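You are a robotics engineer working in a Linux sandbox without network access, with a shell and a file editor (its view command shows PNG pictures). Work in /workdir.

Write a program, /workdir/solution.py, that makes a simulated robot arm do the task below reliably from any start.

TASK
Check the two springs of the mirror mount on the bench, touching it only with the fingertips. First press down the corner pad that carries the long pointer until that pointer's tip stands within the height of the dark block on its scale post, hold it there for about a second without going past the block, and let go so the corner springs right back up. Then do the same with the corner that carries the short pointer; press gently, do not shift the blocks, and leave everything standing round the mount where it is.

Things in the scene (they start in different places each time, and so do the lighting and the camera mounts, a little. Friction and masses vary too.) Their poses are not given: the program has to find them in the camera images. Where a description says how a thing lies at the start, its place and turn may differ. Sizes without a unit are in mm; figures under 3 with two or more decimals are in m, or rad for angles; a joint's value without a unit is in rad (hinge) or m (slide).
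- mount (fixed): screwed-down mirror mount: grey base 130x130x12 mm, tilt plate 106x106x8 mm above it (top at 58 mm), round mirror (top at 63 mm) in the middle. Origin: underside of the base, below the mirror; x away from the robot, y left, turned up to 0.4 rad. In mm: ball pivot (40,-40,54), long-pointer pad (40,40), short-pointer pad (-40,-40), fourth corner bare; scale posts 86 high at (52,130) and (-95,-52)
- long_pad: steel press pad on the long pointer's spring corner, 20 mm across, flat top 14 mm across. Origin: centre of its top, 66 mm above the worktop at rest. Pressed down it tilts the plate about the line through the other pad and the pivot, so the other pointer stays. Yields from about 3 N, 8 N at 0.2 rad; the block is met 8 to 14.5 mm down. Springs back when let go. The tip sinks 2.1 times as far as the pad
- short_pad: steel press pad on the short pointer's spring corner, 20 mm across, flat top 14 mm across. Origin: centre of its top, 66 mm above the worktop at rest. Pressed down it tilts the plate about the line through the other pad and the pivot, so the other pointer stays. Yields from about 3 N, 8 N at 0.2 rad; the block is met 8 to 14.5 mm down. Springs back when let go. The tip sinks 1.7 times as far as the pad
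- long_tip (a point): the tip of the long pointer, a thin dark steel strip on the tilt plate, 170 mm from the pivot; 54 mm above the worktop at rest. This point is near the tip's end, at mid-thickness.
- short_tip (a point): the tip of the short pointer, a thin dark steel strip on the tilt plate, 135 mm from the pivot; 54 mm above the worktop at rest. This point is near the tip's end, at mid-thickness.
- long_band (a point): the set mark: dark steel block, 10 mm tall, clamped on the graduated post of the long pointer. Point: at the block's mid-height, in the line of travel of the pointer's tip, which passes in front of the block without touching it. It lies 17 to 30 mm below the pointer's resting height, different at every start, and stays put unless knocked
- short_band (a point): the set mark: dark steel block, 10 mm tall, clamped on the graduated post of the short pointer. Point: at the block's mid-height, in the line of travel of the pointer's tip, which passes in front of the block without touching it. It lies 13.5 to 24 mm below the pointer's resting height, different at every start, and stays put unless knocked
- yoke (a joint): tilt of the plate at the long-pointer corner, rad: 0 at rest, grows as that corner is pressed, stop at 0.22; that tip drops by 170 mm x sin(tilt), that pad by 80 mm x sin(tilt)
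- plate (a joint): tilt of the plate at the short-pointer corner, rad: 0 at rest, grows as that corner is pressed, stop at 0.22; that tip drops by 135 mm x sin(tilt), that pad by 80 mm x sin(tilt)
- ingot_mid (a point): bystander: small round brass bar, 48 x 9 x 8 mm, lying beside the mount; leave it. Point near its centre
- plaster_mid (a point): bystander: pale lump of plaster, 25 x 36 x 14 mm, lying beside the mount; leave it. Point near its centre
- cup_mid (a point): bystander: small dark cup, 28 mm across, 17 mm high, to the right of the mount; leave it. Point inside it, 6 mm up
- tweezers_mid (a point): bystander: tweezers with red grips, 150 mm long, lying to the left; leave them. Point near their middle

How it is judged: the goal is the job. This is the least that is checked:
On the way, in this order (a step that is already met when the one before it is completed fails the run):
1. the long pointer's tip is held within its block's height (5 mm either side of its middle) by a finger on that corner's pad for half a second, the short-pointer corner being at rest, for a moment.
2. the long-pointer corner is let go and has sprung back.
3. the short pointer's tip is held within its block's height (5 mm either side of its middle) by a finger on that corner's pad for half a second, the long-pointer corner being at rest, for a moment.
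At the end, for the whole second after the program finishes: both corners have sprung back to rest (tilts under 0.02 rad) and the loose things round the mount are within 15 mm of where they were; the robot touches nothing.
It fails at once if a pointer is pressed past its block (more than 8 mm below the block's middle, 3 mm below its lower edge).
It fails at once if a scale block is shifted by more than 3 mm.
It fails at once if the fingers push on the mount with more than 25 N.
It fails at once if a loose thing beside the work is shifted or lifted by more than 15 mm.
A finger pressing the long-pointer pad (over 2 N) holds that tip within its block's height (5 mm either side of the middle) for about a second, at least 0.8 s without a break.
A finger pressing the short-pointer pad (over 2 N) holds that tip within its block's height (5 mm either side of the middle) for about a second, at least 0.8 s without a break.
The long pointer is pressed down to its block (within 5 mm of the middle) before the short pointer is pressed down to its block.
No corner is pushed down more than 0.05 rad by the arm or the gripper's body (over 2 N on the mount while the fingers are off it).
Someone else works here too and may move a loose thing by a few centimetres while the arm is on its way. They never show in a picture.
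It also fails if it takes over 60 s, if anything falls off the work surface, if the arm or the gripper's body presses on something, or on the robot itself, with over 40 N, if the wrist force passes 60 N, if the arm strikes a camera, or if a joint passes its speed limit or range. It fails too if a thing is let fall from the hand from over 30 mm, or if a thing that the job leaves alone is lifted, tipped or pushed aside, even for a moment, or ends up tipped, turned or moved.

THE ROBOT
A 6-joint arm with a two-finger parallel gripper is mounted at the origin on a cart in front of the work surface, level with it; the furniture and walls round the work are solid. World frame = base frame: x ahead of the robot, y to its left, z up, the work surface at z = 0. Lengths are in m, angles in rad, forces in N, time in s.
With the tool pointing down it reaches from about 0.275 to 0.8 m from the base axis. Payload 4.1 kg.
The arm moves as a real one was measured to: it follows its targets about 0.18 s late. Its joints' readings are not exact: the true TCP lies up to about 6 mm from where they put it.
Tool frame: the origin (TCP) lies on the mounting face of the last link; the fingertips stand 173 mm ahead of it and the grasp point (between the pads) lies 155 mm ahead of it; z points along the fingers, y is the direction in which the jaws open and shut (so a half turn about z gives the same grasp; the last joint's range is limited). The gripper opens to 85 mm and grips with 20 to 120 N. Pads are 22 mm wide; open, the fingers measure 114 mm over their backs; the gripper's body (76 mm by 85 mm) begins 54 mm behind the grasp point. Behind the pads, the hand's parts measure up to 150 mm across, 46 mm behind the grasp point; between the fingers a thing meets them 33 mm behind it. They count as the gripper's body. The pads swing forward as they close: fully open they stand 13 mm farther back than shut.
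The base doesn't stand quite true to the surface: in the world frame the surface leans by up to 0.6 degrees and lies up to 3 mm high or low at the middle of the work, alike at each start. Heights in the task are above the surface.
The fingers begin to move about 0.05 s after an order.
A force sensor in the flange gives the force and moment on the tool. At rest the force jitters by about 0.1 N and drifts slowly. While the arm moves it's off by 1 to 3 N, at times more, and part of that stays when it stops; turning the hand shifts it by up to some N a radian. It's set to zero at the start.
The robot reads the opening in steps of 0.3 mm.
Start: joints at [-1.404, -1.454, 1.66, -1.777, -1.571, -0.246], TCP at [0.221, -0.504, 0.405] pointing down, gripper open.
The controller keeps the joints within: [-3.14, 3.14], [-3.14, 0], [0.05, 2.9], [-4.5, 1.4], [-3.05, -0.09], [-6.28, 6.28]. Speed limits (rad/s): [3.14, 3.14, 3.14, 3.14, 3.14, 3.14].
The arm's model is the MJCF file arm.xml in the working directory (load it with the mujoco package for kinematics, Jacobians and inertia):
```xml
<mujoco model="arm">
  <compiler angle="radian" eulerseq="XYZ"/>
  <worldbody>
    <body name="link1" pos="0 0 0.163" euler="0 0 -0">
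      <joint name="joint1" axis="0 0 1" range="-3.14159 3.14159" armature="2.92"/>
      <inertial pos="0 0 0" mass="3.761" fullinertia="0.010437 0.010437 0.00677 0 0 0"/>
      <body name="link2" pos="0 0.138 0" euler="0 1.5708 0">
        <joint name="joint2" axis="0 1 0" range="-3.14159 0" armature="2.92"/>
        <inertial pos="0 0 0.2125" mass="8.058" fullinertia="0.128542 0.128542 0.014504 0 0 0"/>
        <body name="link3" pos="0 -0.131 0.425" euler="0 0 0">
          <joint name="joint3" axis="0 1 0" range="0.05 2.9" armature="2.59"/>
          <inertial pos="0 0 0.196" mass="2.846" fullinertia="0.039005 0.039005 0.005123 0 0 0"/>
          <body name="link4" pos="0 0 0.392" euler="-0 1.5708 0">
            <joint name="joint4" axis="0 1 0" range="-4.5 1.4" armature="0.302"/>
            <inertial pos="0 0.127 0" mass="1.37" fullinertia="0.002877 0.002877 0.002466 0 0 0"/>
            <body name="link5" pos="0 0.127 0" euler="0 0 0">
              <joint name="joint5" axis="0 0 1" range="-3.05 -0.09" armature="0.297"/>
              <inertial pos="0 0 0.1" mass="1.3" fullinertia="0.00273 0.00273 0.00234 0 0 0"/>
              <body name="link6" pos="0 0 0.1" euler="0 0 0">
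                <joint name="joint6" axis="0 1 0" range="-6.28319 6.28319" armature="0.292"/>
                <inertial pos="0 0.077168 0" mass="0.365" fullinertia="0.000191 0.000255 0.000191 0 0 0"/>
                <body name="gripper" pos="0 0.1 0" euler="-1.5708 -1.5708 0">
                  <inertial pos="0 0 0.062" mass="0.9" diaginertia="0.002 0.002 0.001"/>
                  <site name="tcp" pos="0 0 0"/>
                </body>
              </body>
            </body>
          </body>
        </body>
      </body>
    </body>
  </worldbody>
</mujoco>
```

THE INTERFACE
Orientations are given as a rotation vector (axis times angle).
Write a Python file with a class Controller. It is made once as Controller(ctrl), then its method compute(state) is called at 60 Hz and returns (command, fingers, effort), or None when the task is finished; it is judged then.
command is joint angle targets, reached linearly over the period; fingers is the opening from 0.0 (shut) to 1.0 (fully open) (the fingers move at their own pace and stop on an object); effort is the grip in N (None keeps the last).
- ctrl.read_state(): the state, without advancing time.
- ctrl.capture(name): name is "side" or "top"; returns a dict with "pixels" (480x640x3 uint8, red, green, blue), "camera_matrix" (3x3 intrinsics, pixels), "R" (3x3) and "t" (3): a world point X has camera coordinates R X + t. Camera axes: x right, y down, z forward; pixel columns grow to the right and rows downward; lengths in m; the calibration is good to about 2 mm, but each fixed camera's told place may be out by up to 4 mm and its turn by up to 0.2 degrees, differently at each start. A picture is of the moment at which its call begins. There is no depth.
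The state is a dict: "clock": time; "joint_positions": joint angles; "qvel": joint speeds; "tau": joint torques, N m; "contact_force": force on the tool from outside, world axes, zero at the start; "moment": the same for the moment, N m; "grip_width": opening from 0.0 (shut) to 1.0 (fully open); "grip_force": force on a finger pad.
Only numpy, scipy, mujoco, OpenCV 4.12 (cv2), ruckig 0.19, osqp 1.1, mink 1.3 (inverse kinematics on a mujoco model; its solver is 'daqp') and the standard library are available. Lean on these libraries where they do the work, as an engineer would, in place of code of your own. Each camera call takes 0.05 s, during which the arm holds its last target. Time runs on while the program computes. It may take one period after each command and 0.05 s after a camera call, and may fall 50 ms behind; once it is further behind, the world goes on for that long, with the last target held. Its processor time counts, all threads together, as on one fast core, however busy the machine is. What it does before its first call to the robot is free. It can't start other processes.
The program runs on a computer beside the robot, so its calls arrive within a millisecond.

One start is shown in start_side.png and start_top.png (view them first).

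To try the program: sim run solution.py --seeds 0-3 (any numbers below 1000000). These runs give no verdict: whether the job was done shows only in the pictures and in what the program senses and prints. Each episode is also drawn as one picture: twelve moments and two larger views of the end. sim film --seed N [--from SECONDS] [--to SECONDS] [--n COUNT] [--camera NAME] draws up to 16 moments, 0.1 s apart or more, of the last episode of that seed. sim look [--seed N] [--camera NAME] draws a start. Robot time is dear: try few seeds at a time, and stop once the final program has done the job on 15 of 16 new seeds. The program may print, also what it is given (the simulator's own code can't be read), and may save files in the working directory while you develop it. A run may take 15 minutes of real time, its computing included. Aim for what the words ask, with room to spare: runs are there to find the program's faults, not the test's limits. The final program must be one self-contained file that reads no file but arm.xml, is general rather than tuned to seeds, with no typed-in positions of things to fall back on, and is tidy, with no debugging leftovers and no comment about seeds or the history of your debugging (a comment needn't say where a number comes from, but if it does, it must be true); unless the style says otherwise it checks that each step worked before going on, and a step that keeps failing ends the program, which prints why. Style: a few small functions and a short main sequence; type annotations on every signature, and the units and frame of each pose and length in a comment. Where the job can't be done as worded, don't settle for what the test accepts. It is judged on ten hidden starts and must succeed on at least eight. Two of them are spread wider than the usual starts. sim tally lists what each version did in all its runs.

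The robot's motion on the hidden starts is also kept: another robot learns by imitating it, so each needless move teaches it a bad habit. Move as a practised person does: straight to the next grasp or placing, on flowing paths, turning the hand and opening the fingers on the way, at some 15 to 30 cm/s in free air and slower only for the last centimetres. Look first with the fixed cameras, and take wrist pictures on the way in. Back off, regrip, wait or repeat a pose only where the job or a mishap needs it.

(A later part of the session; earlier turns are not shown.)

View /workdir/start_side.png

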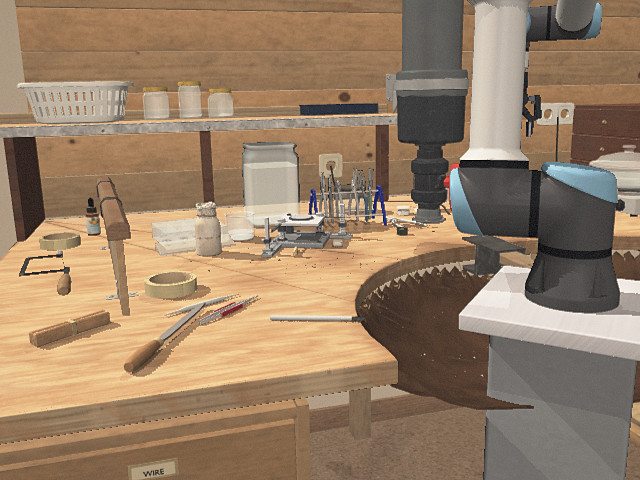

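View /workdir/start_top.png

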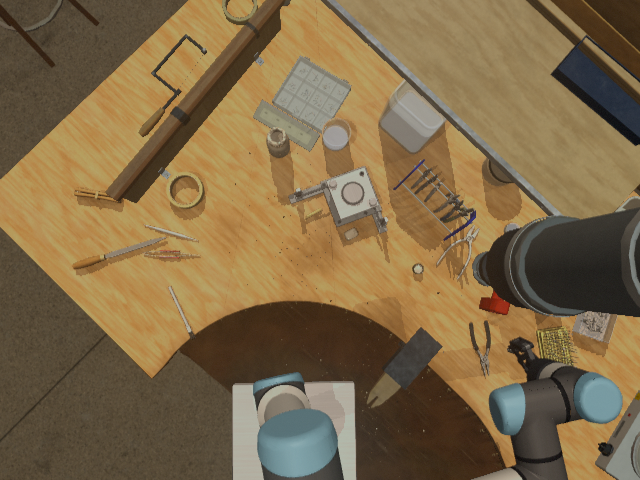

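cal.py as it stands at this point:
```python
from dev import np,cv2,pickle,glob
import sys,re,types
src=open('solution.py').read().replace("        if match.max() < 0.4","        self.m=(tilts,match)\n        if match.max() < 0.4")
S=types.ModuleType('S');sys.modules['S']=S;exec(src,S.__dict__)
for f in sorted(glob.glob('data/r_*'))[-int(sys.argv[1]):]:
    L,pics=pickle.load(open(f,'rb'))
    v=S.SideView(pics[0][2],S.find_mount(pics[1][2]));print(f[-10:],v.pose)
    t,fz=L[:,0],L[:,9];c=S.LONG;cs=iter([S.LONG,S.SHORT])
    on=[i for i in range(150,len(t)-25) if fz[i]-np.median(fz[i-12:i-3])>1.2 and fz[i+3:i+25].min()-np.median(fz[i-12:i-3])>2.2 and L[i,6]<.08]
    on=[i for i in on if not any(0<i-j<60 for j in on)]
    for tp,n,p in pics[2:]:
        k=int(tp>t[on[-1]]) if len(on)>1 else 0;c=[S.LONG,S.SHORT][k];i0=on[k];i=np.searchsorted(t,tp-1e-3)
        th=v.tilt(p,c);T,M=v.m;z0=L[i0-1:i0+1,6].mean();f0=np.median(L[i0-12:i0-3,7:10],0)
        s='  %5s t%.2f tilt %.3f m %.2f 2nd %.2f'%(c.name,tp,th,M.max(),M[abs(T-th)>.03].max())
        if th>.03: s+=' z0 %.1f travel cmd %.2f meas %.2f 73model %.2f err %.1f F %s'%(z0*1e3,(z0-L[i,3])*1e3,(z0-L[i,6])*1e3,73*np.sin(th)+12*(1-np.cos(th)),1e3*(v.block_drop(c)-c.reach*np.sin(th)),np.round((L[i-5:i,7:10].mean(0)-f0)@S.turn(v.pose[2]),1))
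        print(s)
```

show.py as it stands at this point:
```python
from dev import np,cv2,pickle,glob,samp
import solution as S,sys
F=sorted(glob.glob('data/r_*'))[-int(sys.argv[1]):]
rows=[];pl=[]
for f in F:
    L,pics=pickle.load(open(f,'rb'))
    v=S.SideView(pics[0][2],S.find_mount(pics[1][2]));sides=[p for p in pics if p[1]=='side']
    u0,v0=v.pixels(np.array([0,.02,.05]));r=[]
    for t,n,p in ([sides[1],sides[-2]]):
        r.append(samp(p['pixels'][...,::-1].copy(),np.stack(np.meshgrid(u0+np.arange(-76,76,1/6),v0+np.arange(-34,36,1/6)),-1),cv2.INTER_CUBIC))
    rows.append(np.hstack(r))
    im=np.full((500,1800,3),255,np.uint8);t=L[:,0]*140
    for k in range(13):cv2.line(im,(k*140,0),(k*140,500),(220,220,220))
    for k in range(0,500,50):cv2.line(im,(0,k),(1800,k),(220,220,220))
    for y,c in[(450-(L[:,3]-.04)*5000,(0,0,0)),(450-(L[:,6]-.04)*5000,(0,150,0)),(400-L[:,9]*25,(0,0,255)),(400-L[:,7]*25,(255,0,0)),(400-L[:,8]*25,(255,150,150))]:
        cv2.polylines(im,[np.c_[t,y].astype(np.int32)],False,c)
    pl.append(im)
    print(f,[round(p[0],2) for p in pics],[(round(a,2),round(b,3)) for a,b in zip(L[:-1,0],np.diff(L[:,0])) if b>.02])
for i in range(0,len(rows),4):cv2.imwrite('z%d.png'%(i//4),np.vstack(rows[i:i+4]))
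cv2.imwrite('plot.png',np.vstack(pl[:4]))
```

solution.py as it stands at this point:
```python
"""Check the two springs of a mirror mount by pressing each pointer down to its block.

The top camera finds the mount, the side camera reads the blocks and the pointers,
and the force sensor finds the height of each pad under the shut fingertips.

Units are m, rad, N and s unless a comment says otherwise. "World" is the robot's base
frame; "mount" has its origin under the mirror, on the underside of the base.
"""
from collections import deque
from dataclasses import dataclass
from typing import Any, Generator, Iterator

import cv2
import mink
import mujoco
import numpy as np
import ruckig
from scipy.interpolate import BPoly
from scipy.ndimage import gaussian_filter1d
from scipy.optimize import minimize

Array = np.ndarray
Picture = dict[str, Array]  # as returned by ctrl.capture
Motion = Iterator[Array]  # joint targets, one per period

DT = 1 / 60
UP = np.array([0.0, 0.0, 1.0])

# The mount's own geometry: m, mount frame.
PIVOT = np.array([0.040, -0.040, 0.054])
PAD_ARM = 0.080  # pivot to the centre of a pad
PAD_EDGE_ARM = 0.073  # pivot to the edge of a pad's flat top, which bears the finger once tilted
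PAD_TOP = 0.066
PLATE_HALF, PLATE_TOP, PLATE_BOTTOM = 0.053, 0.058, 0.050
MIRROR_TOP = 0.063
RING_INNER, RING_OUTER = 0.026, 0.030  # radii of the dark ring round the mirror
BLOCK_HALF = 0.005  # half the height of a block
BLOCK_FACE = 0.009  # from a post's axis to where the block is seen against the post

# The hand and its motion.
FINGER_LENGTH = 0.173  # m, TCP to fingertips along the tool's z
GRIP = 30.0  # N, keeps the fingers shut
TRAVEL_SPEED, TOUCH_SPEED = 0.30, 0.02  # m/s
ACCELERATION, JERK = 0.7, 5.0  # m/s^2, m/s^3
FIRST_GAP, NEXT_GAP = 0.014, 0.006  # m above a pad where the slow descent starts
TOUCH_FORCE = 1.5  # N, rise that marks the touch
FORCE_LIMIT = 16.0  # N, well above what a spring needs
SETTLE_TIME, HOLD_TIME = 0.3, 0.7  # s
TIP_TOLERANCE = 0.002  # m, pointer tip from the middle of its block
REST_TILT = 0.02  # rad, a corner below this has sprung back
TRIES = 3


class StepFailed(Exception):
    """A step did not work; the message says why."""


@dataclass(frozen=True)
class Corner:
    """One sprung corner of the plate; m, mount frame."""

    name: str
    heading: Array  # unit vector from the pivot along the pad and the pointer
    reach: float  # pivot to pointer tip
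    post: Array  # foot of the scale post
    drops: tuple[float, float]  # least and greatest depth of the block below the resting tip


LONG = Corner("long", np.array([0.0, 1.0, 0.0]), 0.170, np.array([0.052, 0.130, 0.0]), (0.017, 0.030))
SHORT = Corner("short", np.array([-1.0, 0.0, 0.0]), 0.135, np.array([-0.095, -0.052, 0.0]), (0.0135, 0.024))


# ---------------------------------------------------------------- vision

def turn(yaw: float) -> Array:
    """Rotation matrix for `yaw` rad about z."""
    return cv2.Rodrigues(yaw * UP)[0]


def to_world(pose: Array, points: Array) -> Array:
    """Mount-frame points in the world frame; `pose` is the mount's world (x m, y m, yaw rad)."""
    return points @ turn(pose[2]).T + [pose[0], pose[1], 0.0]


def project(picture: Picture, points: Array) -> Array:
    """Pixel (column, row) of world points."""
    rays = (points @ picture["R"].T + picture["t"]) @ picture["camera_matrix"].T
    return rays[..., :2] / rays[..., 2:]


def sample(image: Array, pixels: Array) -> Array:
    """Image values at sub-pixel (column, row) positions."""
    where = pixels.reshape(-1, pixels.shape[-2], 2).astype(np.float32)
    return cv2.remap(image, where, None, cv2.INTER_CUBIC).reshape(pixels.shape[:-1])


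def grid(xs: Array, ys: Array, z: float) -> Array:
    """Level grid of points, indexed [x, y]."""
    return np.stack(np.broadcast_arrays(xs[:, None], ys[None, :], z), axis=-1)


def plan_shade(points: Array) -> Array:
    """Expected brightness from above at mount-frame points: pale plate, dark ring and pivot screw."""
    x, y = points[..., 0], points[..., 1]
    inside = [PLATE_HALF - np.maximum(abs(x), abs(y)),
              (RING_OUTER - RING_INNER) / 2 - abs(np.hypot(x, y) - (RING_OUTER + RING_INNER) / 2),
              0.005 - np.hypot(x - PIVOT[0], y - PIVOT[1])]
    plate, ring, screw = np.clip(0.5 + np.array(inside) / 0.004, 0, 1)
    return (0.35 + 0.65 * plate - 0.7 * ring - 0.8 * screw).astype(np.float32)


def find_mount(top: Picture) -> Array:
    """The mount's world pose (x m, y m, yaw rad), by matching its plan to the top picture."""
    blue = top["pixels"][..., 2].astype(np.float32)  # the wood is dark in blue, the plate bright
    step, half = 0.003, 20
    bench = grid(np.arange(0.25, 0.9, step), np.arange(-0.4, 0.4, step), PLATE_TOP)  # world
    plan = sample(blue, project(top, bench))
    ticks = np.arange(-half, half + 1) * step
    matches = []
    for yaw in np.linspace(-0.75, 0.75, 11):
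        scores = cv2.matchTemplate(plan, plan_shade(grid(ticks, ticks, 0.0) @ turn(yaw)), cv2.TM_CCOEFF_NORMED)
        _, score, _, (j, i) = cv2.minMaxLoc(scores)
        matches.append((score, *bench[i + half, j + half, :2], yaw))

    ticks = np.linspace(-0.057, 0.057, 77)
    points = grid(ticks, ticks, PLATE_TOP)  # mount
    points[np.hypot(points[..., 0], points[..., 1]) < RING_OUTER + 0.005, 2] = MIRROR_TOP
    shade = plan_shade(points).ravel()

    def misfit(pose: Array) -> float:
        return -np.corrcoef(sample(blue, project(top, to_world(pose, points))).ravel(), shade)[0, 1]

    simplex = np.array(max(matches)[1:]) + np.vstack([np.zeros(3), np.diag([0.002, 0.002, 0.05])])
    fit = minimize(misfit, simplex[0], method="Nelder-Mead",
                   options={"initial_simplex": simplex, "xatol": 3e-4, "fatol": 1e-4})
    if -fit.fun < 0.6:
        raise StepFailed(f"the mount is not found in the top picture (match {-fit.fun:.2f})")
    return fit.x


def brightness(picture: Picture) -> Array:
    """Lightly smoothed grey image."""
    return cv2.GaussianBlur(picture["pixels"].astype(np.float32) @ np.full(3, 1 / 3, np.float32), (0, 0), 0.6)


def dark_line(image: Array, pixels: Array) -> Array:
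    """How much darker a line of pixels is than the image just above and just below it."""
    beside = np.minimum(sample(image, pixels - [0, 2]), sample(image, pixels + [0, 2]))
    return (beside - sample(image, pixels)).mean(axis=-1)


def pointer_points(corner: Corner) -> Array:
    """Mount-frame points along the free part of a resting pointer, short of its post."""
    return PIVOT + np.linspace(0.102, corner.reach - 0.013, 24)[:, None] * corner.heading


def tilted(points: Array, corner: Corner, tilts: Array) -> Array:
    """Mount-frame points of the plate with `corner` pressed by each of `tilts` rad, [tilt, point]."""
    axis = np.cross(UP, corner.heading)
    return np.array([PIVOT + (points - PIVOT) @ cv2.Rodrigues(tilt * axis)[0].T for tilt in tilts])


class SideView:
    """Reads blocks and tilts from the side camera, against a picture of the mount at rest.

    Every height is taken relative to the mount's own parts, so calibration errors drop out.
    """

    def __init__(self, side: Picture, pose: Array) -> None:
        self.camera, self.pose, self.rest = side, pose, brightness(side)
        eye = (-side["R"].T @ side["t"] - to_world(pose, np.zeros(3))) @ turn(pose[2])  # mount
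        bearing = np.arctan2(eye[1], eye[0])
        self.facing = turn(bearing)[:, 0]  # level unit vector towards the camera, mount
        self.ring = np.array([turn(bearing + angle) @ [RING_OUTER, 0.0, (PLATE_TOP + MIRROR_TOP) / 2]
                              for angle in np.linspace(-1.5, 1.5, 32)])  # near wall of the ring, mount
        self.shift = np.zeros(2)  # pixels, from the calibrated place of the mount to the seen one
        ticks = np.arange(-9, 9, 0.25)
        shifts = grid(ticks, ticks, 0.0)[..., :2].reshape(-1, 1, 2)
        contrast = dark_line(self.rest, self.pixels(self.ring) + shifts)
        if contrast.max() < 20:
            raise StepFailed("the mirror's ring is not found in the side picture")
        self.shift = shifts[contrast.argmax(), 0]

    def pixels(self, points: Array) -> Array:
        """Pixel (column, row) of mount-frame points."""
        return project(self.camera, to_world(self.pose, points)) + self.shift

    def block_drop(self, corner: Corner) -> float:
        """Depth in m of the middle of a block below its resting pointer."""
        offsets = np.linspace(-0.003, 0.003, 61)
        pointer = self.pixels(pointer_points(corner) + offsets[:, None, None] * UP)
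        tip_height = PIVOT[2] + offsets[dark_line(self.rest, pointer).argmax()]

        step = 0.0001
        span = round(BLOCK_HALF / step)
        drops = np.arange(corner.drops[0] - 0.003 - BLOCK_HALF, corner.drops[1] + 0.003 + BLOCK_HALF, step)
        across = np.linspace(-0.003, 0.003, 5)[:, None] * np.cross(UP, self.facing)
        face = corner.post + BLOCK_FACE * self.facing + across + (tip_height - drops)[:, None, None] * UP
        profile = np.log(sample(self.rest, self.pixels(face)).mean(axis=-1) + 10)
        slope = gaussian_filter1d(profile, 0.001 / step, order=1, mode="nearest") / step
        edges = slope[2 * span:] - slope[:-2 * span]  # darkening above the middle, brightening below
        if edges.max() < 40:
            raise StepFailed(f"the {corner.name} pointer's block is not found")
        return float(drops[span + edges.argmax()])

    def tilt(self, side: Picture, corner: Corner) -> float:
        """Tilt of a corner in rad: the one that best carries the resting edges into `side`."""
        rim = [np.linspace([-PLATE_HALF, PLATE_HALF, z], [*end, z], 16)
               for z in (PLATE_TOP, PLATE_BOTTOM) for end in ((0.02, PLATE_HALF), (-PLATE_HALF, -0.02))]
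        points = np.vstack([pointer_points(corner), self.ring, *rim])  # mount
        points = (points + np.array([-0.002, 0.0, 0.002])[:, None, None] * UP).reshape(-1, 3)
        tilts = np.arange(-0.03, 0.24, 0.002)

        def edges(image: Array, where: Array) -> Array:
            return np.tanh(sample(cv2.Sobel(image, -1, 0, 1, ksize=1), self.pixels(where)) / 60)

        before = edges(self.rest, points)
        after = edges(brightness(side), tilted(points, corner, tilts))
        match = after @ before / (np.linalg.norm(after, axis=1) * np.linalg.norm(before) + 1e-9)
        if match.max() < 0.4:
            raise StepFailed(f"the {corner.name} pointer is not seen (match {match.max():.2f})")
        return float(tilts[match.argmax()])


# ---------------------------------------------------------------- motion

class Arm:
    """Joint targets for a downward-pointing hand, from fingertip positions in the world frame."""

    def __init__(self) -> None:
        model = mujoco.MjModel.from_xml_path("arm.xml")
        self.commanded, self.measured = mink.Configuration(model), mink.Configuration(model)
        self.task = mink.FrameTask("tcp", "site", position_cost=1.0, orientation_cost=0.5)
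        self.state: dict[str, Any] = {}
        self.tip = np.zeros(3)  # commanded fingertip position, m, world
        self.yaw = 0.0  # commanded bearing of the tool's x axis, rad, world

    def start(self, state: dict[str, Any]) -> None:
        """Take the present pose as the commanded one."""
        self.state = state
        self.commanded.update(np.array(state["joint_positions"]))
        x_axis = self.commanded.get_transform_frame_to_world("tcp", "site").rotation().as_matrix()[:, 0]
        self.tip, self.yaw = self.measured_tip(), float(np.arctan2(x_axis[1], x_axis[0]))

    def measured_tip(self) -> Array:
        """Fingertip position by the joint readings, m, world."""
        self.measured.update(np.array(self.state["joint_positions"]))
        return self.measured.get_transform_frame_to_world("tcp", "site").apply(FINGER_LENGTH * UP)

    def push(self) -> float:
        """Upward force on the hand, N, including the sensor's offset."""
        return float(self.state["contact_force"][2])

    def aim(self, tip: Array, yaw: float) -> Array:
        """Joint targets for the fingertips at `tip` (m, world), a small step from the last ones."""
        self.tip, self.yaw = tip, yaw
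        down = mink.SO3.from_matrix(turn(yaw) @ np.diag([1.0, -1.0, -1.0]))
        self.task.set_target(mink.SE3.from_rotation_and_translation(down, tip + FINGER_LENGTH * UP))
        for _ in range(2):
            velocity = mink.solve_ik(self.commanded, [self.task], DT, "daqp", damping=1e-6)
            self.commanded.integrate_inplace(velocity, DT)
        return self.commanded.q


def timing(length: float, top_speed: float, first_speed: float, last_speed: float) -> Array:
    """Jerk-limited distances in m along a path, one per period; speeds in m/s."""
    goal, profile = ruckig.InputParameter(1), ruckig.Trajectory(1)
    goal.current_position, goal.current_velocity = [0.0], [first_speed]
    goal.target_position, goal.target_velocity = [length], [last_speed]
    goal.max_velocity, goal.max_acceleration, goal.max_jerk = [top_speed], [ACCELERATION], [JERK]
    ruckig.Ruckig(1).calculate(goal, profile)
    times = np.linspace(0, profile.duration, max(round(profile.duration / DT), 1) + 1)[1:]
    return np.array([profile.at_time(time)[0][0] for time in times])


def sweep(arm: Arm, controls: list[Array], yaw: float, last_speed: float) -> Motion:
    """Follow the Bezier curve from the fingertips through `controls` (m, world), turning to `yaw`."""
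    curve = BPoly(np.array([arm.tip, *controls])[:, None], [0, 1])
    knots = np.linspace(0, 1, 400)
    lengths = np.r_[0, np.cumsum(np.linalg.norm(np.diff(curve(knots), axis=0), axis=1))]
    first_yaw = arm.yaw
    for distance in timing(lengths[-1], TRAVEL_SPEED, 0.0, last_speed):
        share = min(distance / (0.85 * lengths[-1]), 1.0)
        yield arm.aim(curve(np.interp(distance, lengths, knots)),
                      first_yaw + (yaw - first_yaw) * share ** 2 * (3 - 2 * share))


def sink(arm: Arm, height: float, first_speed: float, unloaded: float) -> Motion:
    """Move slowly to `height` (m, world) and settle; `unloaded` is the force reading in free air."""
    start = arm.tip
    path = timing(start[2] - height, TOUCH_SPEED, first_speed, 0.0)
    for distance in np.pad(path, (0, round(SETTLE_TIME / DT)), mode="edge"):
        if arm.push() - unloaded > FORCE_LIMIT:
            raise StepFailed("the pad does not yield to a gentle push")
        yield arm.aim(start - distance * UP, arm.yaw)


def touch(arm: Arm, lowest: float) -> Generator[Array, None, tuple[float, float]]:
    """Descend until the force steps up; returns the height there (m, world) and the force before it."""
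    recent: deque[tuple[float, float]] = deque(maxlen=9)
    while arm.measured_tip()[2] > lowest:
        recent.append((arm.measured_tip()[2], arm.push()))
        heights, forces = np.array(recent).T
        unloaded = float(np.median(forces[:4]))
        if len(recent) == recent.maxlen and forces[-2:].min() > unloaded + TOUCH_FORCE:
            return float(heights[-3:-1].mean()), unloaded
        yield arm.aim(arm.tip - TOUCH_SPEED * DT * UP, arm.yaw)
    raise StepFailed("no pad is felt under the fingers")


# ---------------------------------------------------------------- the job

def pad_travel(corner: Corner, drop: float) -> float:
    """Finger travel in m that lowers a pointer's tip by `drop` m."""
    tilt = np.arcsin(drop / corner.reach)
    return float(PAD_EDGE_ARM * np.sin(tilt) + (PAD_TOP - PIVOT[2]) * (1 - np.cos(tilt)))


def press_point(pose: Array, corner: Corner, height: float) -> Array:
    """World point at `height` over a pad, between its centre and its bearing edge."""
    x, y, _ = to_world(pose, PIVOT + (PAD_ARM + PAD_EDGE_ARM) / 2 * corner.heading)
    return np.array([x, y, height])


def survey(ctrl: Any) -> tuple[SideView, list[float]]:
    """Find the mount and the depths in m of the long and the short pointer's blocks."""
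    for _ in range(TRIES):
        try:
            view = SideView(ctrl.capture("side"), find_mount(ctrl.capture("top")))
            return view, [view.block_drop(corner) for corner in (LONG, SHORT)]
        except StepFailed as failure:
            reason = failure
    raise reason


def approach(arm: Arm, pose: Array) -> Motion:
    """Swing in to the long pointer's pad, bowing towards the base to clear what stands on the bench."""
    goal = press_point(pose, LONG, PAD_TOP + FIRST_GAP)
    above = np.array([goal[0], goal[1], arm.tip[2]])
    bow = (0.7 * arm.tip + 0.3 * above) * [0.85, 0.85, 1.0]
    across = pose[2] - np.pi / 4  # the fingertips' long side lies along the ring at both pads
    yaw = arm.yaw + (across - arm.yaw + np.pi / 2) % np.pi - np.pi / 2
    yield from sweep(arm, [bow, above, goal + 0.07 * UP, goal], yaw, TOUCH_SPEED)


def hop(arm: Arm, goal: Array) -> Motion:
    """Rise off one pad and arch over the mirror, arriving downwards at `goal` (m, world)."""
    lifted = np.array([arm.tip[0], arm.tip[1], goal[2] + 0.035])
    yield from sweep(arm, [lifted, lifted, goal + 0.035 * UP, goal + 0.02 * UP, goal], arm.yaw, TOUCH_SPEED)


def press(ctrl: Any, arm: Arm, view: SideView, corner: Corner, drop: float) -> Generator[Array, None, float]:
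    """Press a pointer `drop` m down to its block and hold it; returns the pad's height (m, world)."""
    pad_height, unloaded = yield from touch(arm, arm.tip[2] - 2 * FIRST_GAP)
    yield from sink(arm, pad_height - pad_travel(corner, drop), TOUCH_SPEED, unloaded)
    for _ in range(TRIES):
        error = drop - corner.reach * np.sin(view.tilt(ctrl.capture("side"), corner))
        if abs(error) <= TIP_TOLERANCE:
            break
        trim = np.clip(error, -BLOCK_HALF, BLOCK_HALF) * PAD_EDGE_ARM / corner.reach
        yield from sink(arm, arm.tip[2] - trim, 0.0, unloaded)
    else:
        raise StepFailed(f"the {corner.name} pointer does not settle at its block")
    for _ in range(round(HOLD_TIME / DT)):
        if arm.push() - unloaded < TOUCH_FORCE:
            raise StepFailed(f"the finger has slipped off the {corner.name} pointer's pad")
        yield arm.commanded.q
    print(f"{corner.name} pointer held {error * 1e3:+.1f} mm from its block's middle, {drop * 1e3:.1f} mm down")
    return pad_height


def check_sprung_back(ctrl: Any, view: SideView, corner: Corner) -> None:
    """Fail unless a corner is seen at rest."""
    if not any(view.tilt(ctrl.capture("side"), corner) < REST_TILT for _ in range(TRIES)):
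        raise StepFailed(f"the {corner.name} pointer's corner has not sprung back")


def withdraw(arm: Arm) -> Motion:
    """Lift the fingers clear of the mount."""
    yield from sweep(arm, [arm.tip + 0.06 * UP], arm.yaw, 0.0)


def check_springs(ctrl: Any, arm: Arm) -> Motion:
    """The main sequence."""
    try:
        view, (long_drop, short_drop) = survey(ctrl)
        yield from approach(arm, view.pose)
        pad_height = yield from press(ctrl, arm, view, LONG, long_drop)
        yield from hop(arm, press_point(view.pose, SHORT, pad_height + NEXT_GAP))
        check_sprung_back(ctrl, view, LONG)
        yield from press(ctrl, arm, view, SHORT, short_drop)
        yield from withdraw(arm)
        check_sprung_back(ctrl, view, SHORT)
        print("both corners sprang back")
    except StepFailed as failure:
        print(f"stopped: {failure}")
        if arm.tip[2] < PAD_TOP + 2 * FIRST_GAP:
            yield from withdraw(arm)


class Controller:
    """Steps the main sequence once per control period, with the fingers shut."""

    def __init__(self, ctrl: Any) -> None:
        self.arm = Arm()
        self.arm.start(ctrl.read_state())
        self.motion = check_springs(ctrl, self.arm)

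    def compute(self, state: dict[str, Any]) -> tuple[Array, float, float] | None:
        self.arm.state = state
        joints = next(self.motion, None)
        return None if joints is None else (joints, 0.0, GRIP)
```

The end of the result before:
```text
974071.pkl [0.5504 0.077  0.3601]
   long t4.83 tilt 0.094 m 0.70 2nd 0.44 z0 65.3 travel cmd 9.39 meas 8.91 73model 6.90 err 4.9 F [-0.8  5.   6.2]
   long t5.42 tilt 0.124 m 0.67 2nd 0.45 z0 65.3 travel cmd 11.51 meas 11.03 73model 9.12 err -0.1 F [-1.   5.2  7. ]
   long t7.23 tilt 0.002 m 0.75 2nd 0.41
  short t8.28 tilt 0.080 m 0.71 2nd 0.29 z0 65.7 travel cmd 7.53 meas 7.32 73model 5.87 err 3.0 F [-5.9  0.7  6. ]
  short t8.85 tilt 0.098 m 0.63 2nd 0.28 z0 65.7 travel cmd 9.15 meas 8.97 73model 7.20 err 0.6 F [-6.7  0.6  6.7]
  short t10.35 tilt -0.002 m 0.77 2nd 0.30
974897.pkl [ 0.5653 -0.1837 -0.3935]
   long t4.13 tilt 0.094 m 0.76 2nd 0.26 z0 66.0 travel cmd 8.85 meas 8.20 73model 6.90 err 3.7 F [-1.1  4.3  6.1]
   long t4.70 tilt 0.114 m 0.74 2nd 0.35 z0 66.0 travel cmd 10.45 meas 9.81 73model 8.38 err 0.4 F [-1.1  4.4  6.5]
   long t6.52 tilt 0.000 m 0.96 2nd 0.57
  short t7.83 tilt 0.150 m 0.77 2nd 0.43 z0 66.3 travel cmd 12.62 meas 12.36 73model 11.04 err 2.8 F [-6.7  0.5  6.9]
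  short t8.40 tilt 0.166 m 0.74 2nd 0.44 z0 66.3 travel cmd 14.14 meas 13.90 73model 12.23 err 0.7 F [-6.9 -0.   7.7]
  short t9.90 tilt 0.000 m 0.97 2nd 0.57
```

```bash
cd /workdir; python - <<'E'
s=open('solution.py').read()
def R(a,b):
    global s
    assert s.count(a)==1,a
    s=s.replace(a,b)
R("FIRST_GAP, NEXT_GAP = 0.014, 0.006  # m above a pad where the slow descent starts\nTOUCH_FORCE = 1.5 ",
"""FIRST_GAP, NEXT_GAP = 0.012, 0.007  # m above a pad where the slow descent starts
SEARCH_DEPTH = 0.012  # m below a pad's nominal top where the search for it ends
SLANT = 0.11  # outward travel per unit of descent, following the pad's swing
GIVE = 0.0018  # m, by which the arm and the fingers yield under a spring's load
TOUCH_FORCE = 1.8 """)
R("0.3, 0.7  # s","0.3, 0.6  # s; the tip is within the block during both, and as the finger starts to rise")
R("TIP_TOLERANCE = 0.002 ","TIP_TOLERANCE = 0.0025 ")
R('''def sink(arm: Arm, height: float, first_speed: float, unloaded: float) -> Motion:
    """Move slowly to `height` (m, world) and settle; `unloaded` is the force reading in free air."""''',
'''def sink(arm: Arm, stroke: Array, height: float, first_speed: float, unloaded: float) -> Motion:
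    """Move slowly along `stroke` (world, per m of descent) to `height` (m, world) and settle.

    `unloaded` is the force reading in free air, N.
    """''')
R("start - distance * UP","start + distance * stroke")
R('''def touch(arm: Arm, lowest: float) -> Generator[Array, None, tuple[float, float]]:
    """Descend until the force steps up; returns the height there (m, world) and the force before it."""
    recent: deque[tuple[float, float]] = deque(maxlen=9)
    while arm.measured_tip()[2] > lowest:''','''def touch(arm: Arm, stroke: Array) -> Generator[Array, None, tuple[float, float]]:
    """Descend along `stroke` (world, per m of descent) until the force steps up.

    Returns the fingertips' height there (m, world) and the force reading before it (N).
    """
    recent: deque[tuple[float, float]] = deque(maxlen=14)
    while arm.measured_tip()[2] > PAD_TOP - SEARCH_DEPTH:''')
R('''        unloaded = float(np.median(forces[:4]))
        if len(recent) == recent.maxlen and forces[-2:].min() > unloaded + TOUCH_FORCE:''','''        unloaded = float(np.median(forces))
        if forces[-2:].min() > unloaded + TOUCH_FORCE:''')
R("arm.tip - TOUCH_SPEED * DT * UP","arm.tip + TOUCH_SPEED * DT * stroke")
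R('"""Finger travel in m that lowers','"""Commanded travel in m from the first touch that lowers')
R("* (1 - np.cos(tilt)))","* (1 - np.cos(tilt)) + GIVE)")
R('''    pad_height, unloaded = yield from touch(arm, arm.tip[2] - 2 * FIRST_GAP)
    yield from sink(arm, pad_height - pad_travel(corner, drop), TOUCH_SPEED, unloaded)
    for _ in range(TRIES):
''','''    stroke = SLANT * turn(view.pose[2]) @ corner.heading - UP
    for _ in range(TRIES):
        pad_height, unloaded = yield from touch(arm, stroke)
        yield from sink(arm, stroke, pad_height - pad_travel(corner, drop), TOUCH_SPEED, unloaded)
        if arm.push() - unloaded > TOUCH_FORCE:
            break
    else:
        raise StepFailed(f"the {corner.name} pointer's pad does not push back")
    for _ in range(1 + TRIES):
''')
R("sink(arm, arm.tip[2] - trim","sink(arm, stroke, arm.tip[2] - trim")
R("np.clip(error, -BLOCK_HALF, BLOCK_HALF)","min(error, 1.4 * BLOCK_HALF)")
R("PIVOT + (PAD_ARM + PAD_EDGE_ARM) / 2 * corner.heading","PIVOT + (PAD_ARM + PAD_EDGE_ARM) / 2 * corner.heading")
R('''print(f"{corner.name} pointer held {error * 1e3:+.1f} mm from its block's middle, {drop * 1e3:.1f} mm down")''','''print(f"{corner.name} pointer held {error * 1e3:+.1f} mm above its block's middle ({drop * 1e3:.1f} mm down)")''')
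open('solution.py','w').write(s)
E
sed -i 's/\[(round(a,2).*if b>.02\])/)/' show.py
cat solution.py wrap.txt > t.py; sim run t.py --seeds 2-5; python cal.py 4; python show.py 4
```

View /workdir/z0.png

View /workdir/plot.png

```text
seed 2: ran (10.77 s)
  peaks (forces smoothed over 0.04 s; joint_speed as a share of its limit): {'wrist_N': 8.87, 'joint_speed': 0.22}
  printed:
    long pointer held +0.3 mm above its block's middle (26.7 mm down)
    short pointer held +1.1 mm above its block's middle (23.4 mm down)
    both corners sprang back
seed 3: ran (10.16 s, 0.06 s of it while the program computed)
  peaks (forces smoothed over 0.04 s; joint_speed as a share of its limit): {'wrist_N': 9.01, 'joint_speed': 0.22}
  printed:
    long pointer held +1.8 mm above its block's middle (30.2 mm down)
    short pointer held +0.4 mm above its block's middle (16.3 mm down)
    both corners sprang back
seed 4: ran (11.27 s, 0.07 s of it while the program computed)
  peaks (forces smoothed over 0.04 s; joint_speed as a share of its limit): {'wrist_N': 8.21, 'joint_speed': 0.22}
  printed:
    long pointer held -0.6 mm above its block's middle (21.4 mm down)
    short pointer held +0.4 mm above its block's middle (23.5 mm down)
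    both corners sprang back
seed 5: ran (10.43 s)
  peaks (forces smoothed over 0.04 s; joint_speed as a share of its limit): {'wrist_N': 8.88, 'joint_speed': 0.21}
  printed:
    long pointer held +0.9 mm above its block's middle (28.7 mm down)
    short pointer held -0.3 mm above its block's middle (18.0 mm down)
    both corners sprang back
seed 2 drawn, picture: /workdir/pics/film_32_2.png
seed 3 drawn, picture: /workdir/pics/film_32_3.png
seed 4 drawn, picture: /workdir/pics/film_32_4.png
seed 5 drawn, picture: /workdir/pics/film_32_5.png
4 run
160109.pkl [ 0.4887 -0.1255  0.0699]
   long t4.41 tilt 0.168 m 0.49 2nd 0.29 z0 66.0 travel cmd 15.27 meas 14.49 73model 12.38 err 1.8 F [-1.4 -3.2  8.5]
   long t6.14 tilt 0.000 m 0.91 2nd 0.36
  short t7.41 tilt 0.118 m 0.52 2nd 0.34 z0 66.3 travel cmd 10.70 meas 10.18 73model 8.68 err 0.4 F [-0.5  0.4  6.4]
  short t8.81 tilt 0.000 m 0.90 2nd 0.53
166140.pkl [ 0.5495 -0.0586 -0.1716]
   long t4.62 tilt 0.164 m 0.83 2nd 0.38 z0 65.7 travel cmd 14.61 meas 13.84 73model 12.08 err 0.9 F [-1.1 -3.5  8.3]
   long t6.35 tilt 0.000 m 0.97 2nd 0.45
  short t7.68 tilt 0.136 m 0.90 2nd 0.46 z0 66.0 travel cmd 11.96 meas 11.35 73model 10.01 err -0.3 F [-0.6  0.7  6.8]
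  short t9.08 tilt 0.000 m 0.97 2nd 0.44
167126.pkl [ 0.5771  0.022  -0.3379]
   long t4.82 tilt 0.156 m 0.79 2nd 0.49 z0 65.3 travel cmd 13.72 meas 13.01 73model 11.49 err 0.3 F [-0.9 -4.   7.4]
   long t6.55 tilt 0.000 m 0.98 2nd 0.55
  short t8.02 tilt 0.166 m 0.78 2nd 0.53 z0 65.7 travel cmd 14.63 meas 13.86 73model 12.23 err 1.1 F [ 0.7 -0.2  7.8]
  short t9.42 tilt 0.000 m 1.00 2nd 0.50
171491.pkl [ 0.5735  0.0307 -0.3492]
   long t4.79 tilt 0.130 m 0.60 2nd 0.23 z0 65.3 travel cmd 11.39 meas 10.73 73model 9.56 err -0.6 F [-0.8 -2.5  6.8]
   long t6.51 tilt 0.000 m 0.95 2nd 0.45
  short t7.97 tilt 0.156 m 0.83 2nd 0.46 z0 65.7 travel cmd 14.69 meas 13.94 73model 11.49 err 2.5 F [0.6 0.2 7.2]
  short t8.53 tilt 0.172 m 0.82 2nd 0.42 z0 65.7 travel cmd 16.06 meas 15.26 73model 12.67 err 0.4 F [1.3 0.3 8. ]
  short t9.93 tilt -0.002 m 0.96 2nd 0.50
data/r_1799217160109.pkl [0.0, 0.05, 4.41, 6.14, 7.41, 8.81]
data/r_1799217166140.pkl [0.0, 0.05, 4.62, 6.35, 7.68, 9.08]
data/r_1799217167126.pkl [0.0, 0.05, 4.82, 6.55, 8.02, 9.42]
data/r_1799217171491.pkl [0.0, 0.05, 4.79, 6.51, 7.97, 8.53, 9.93]
```

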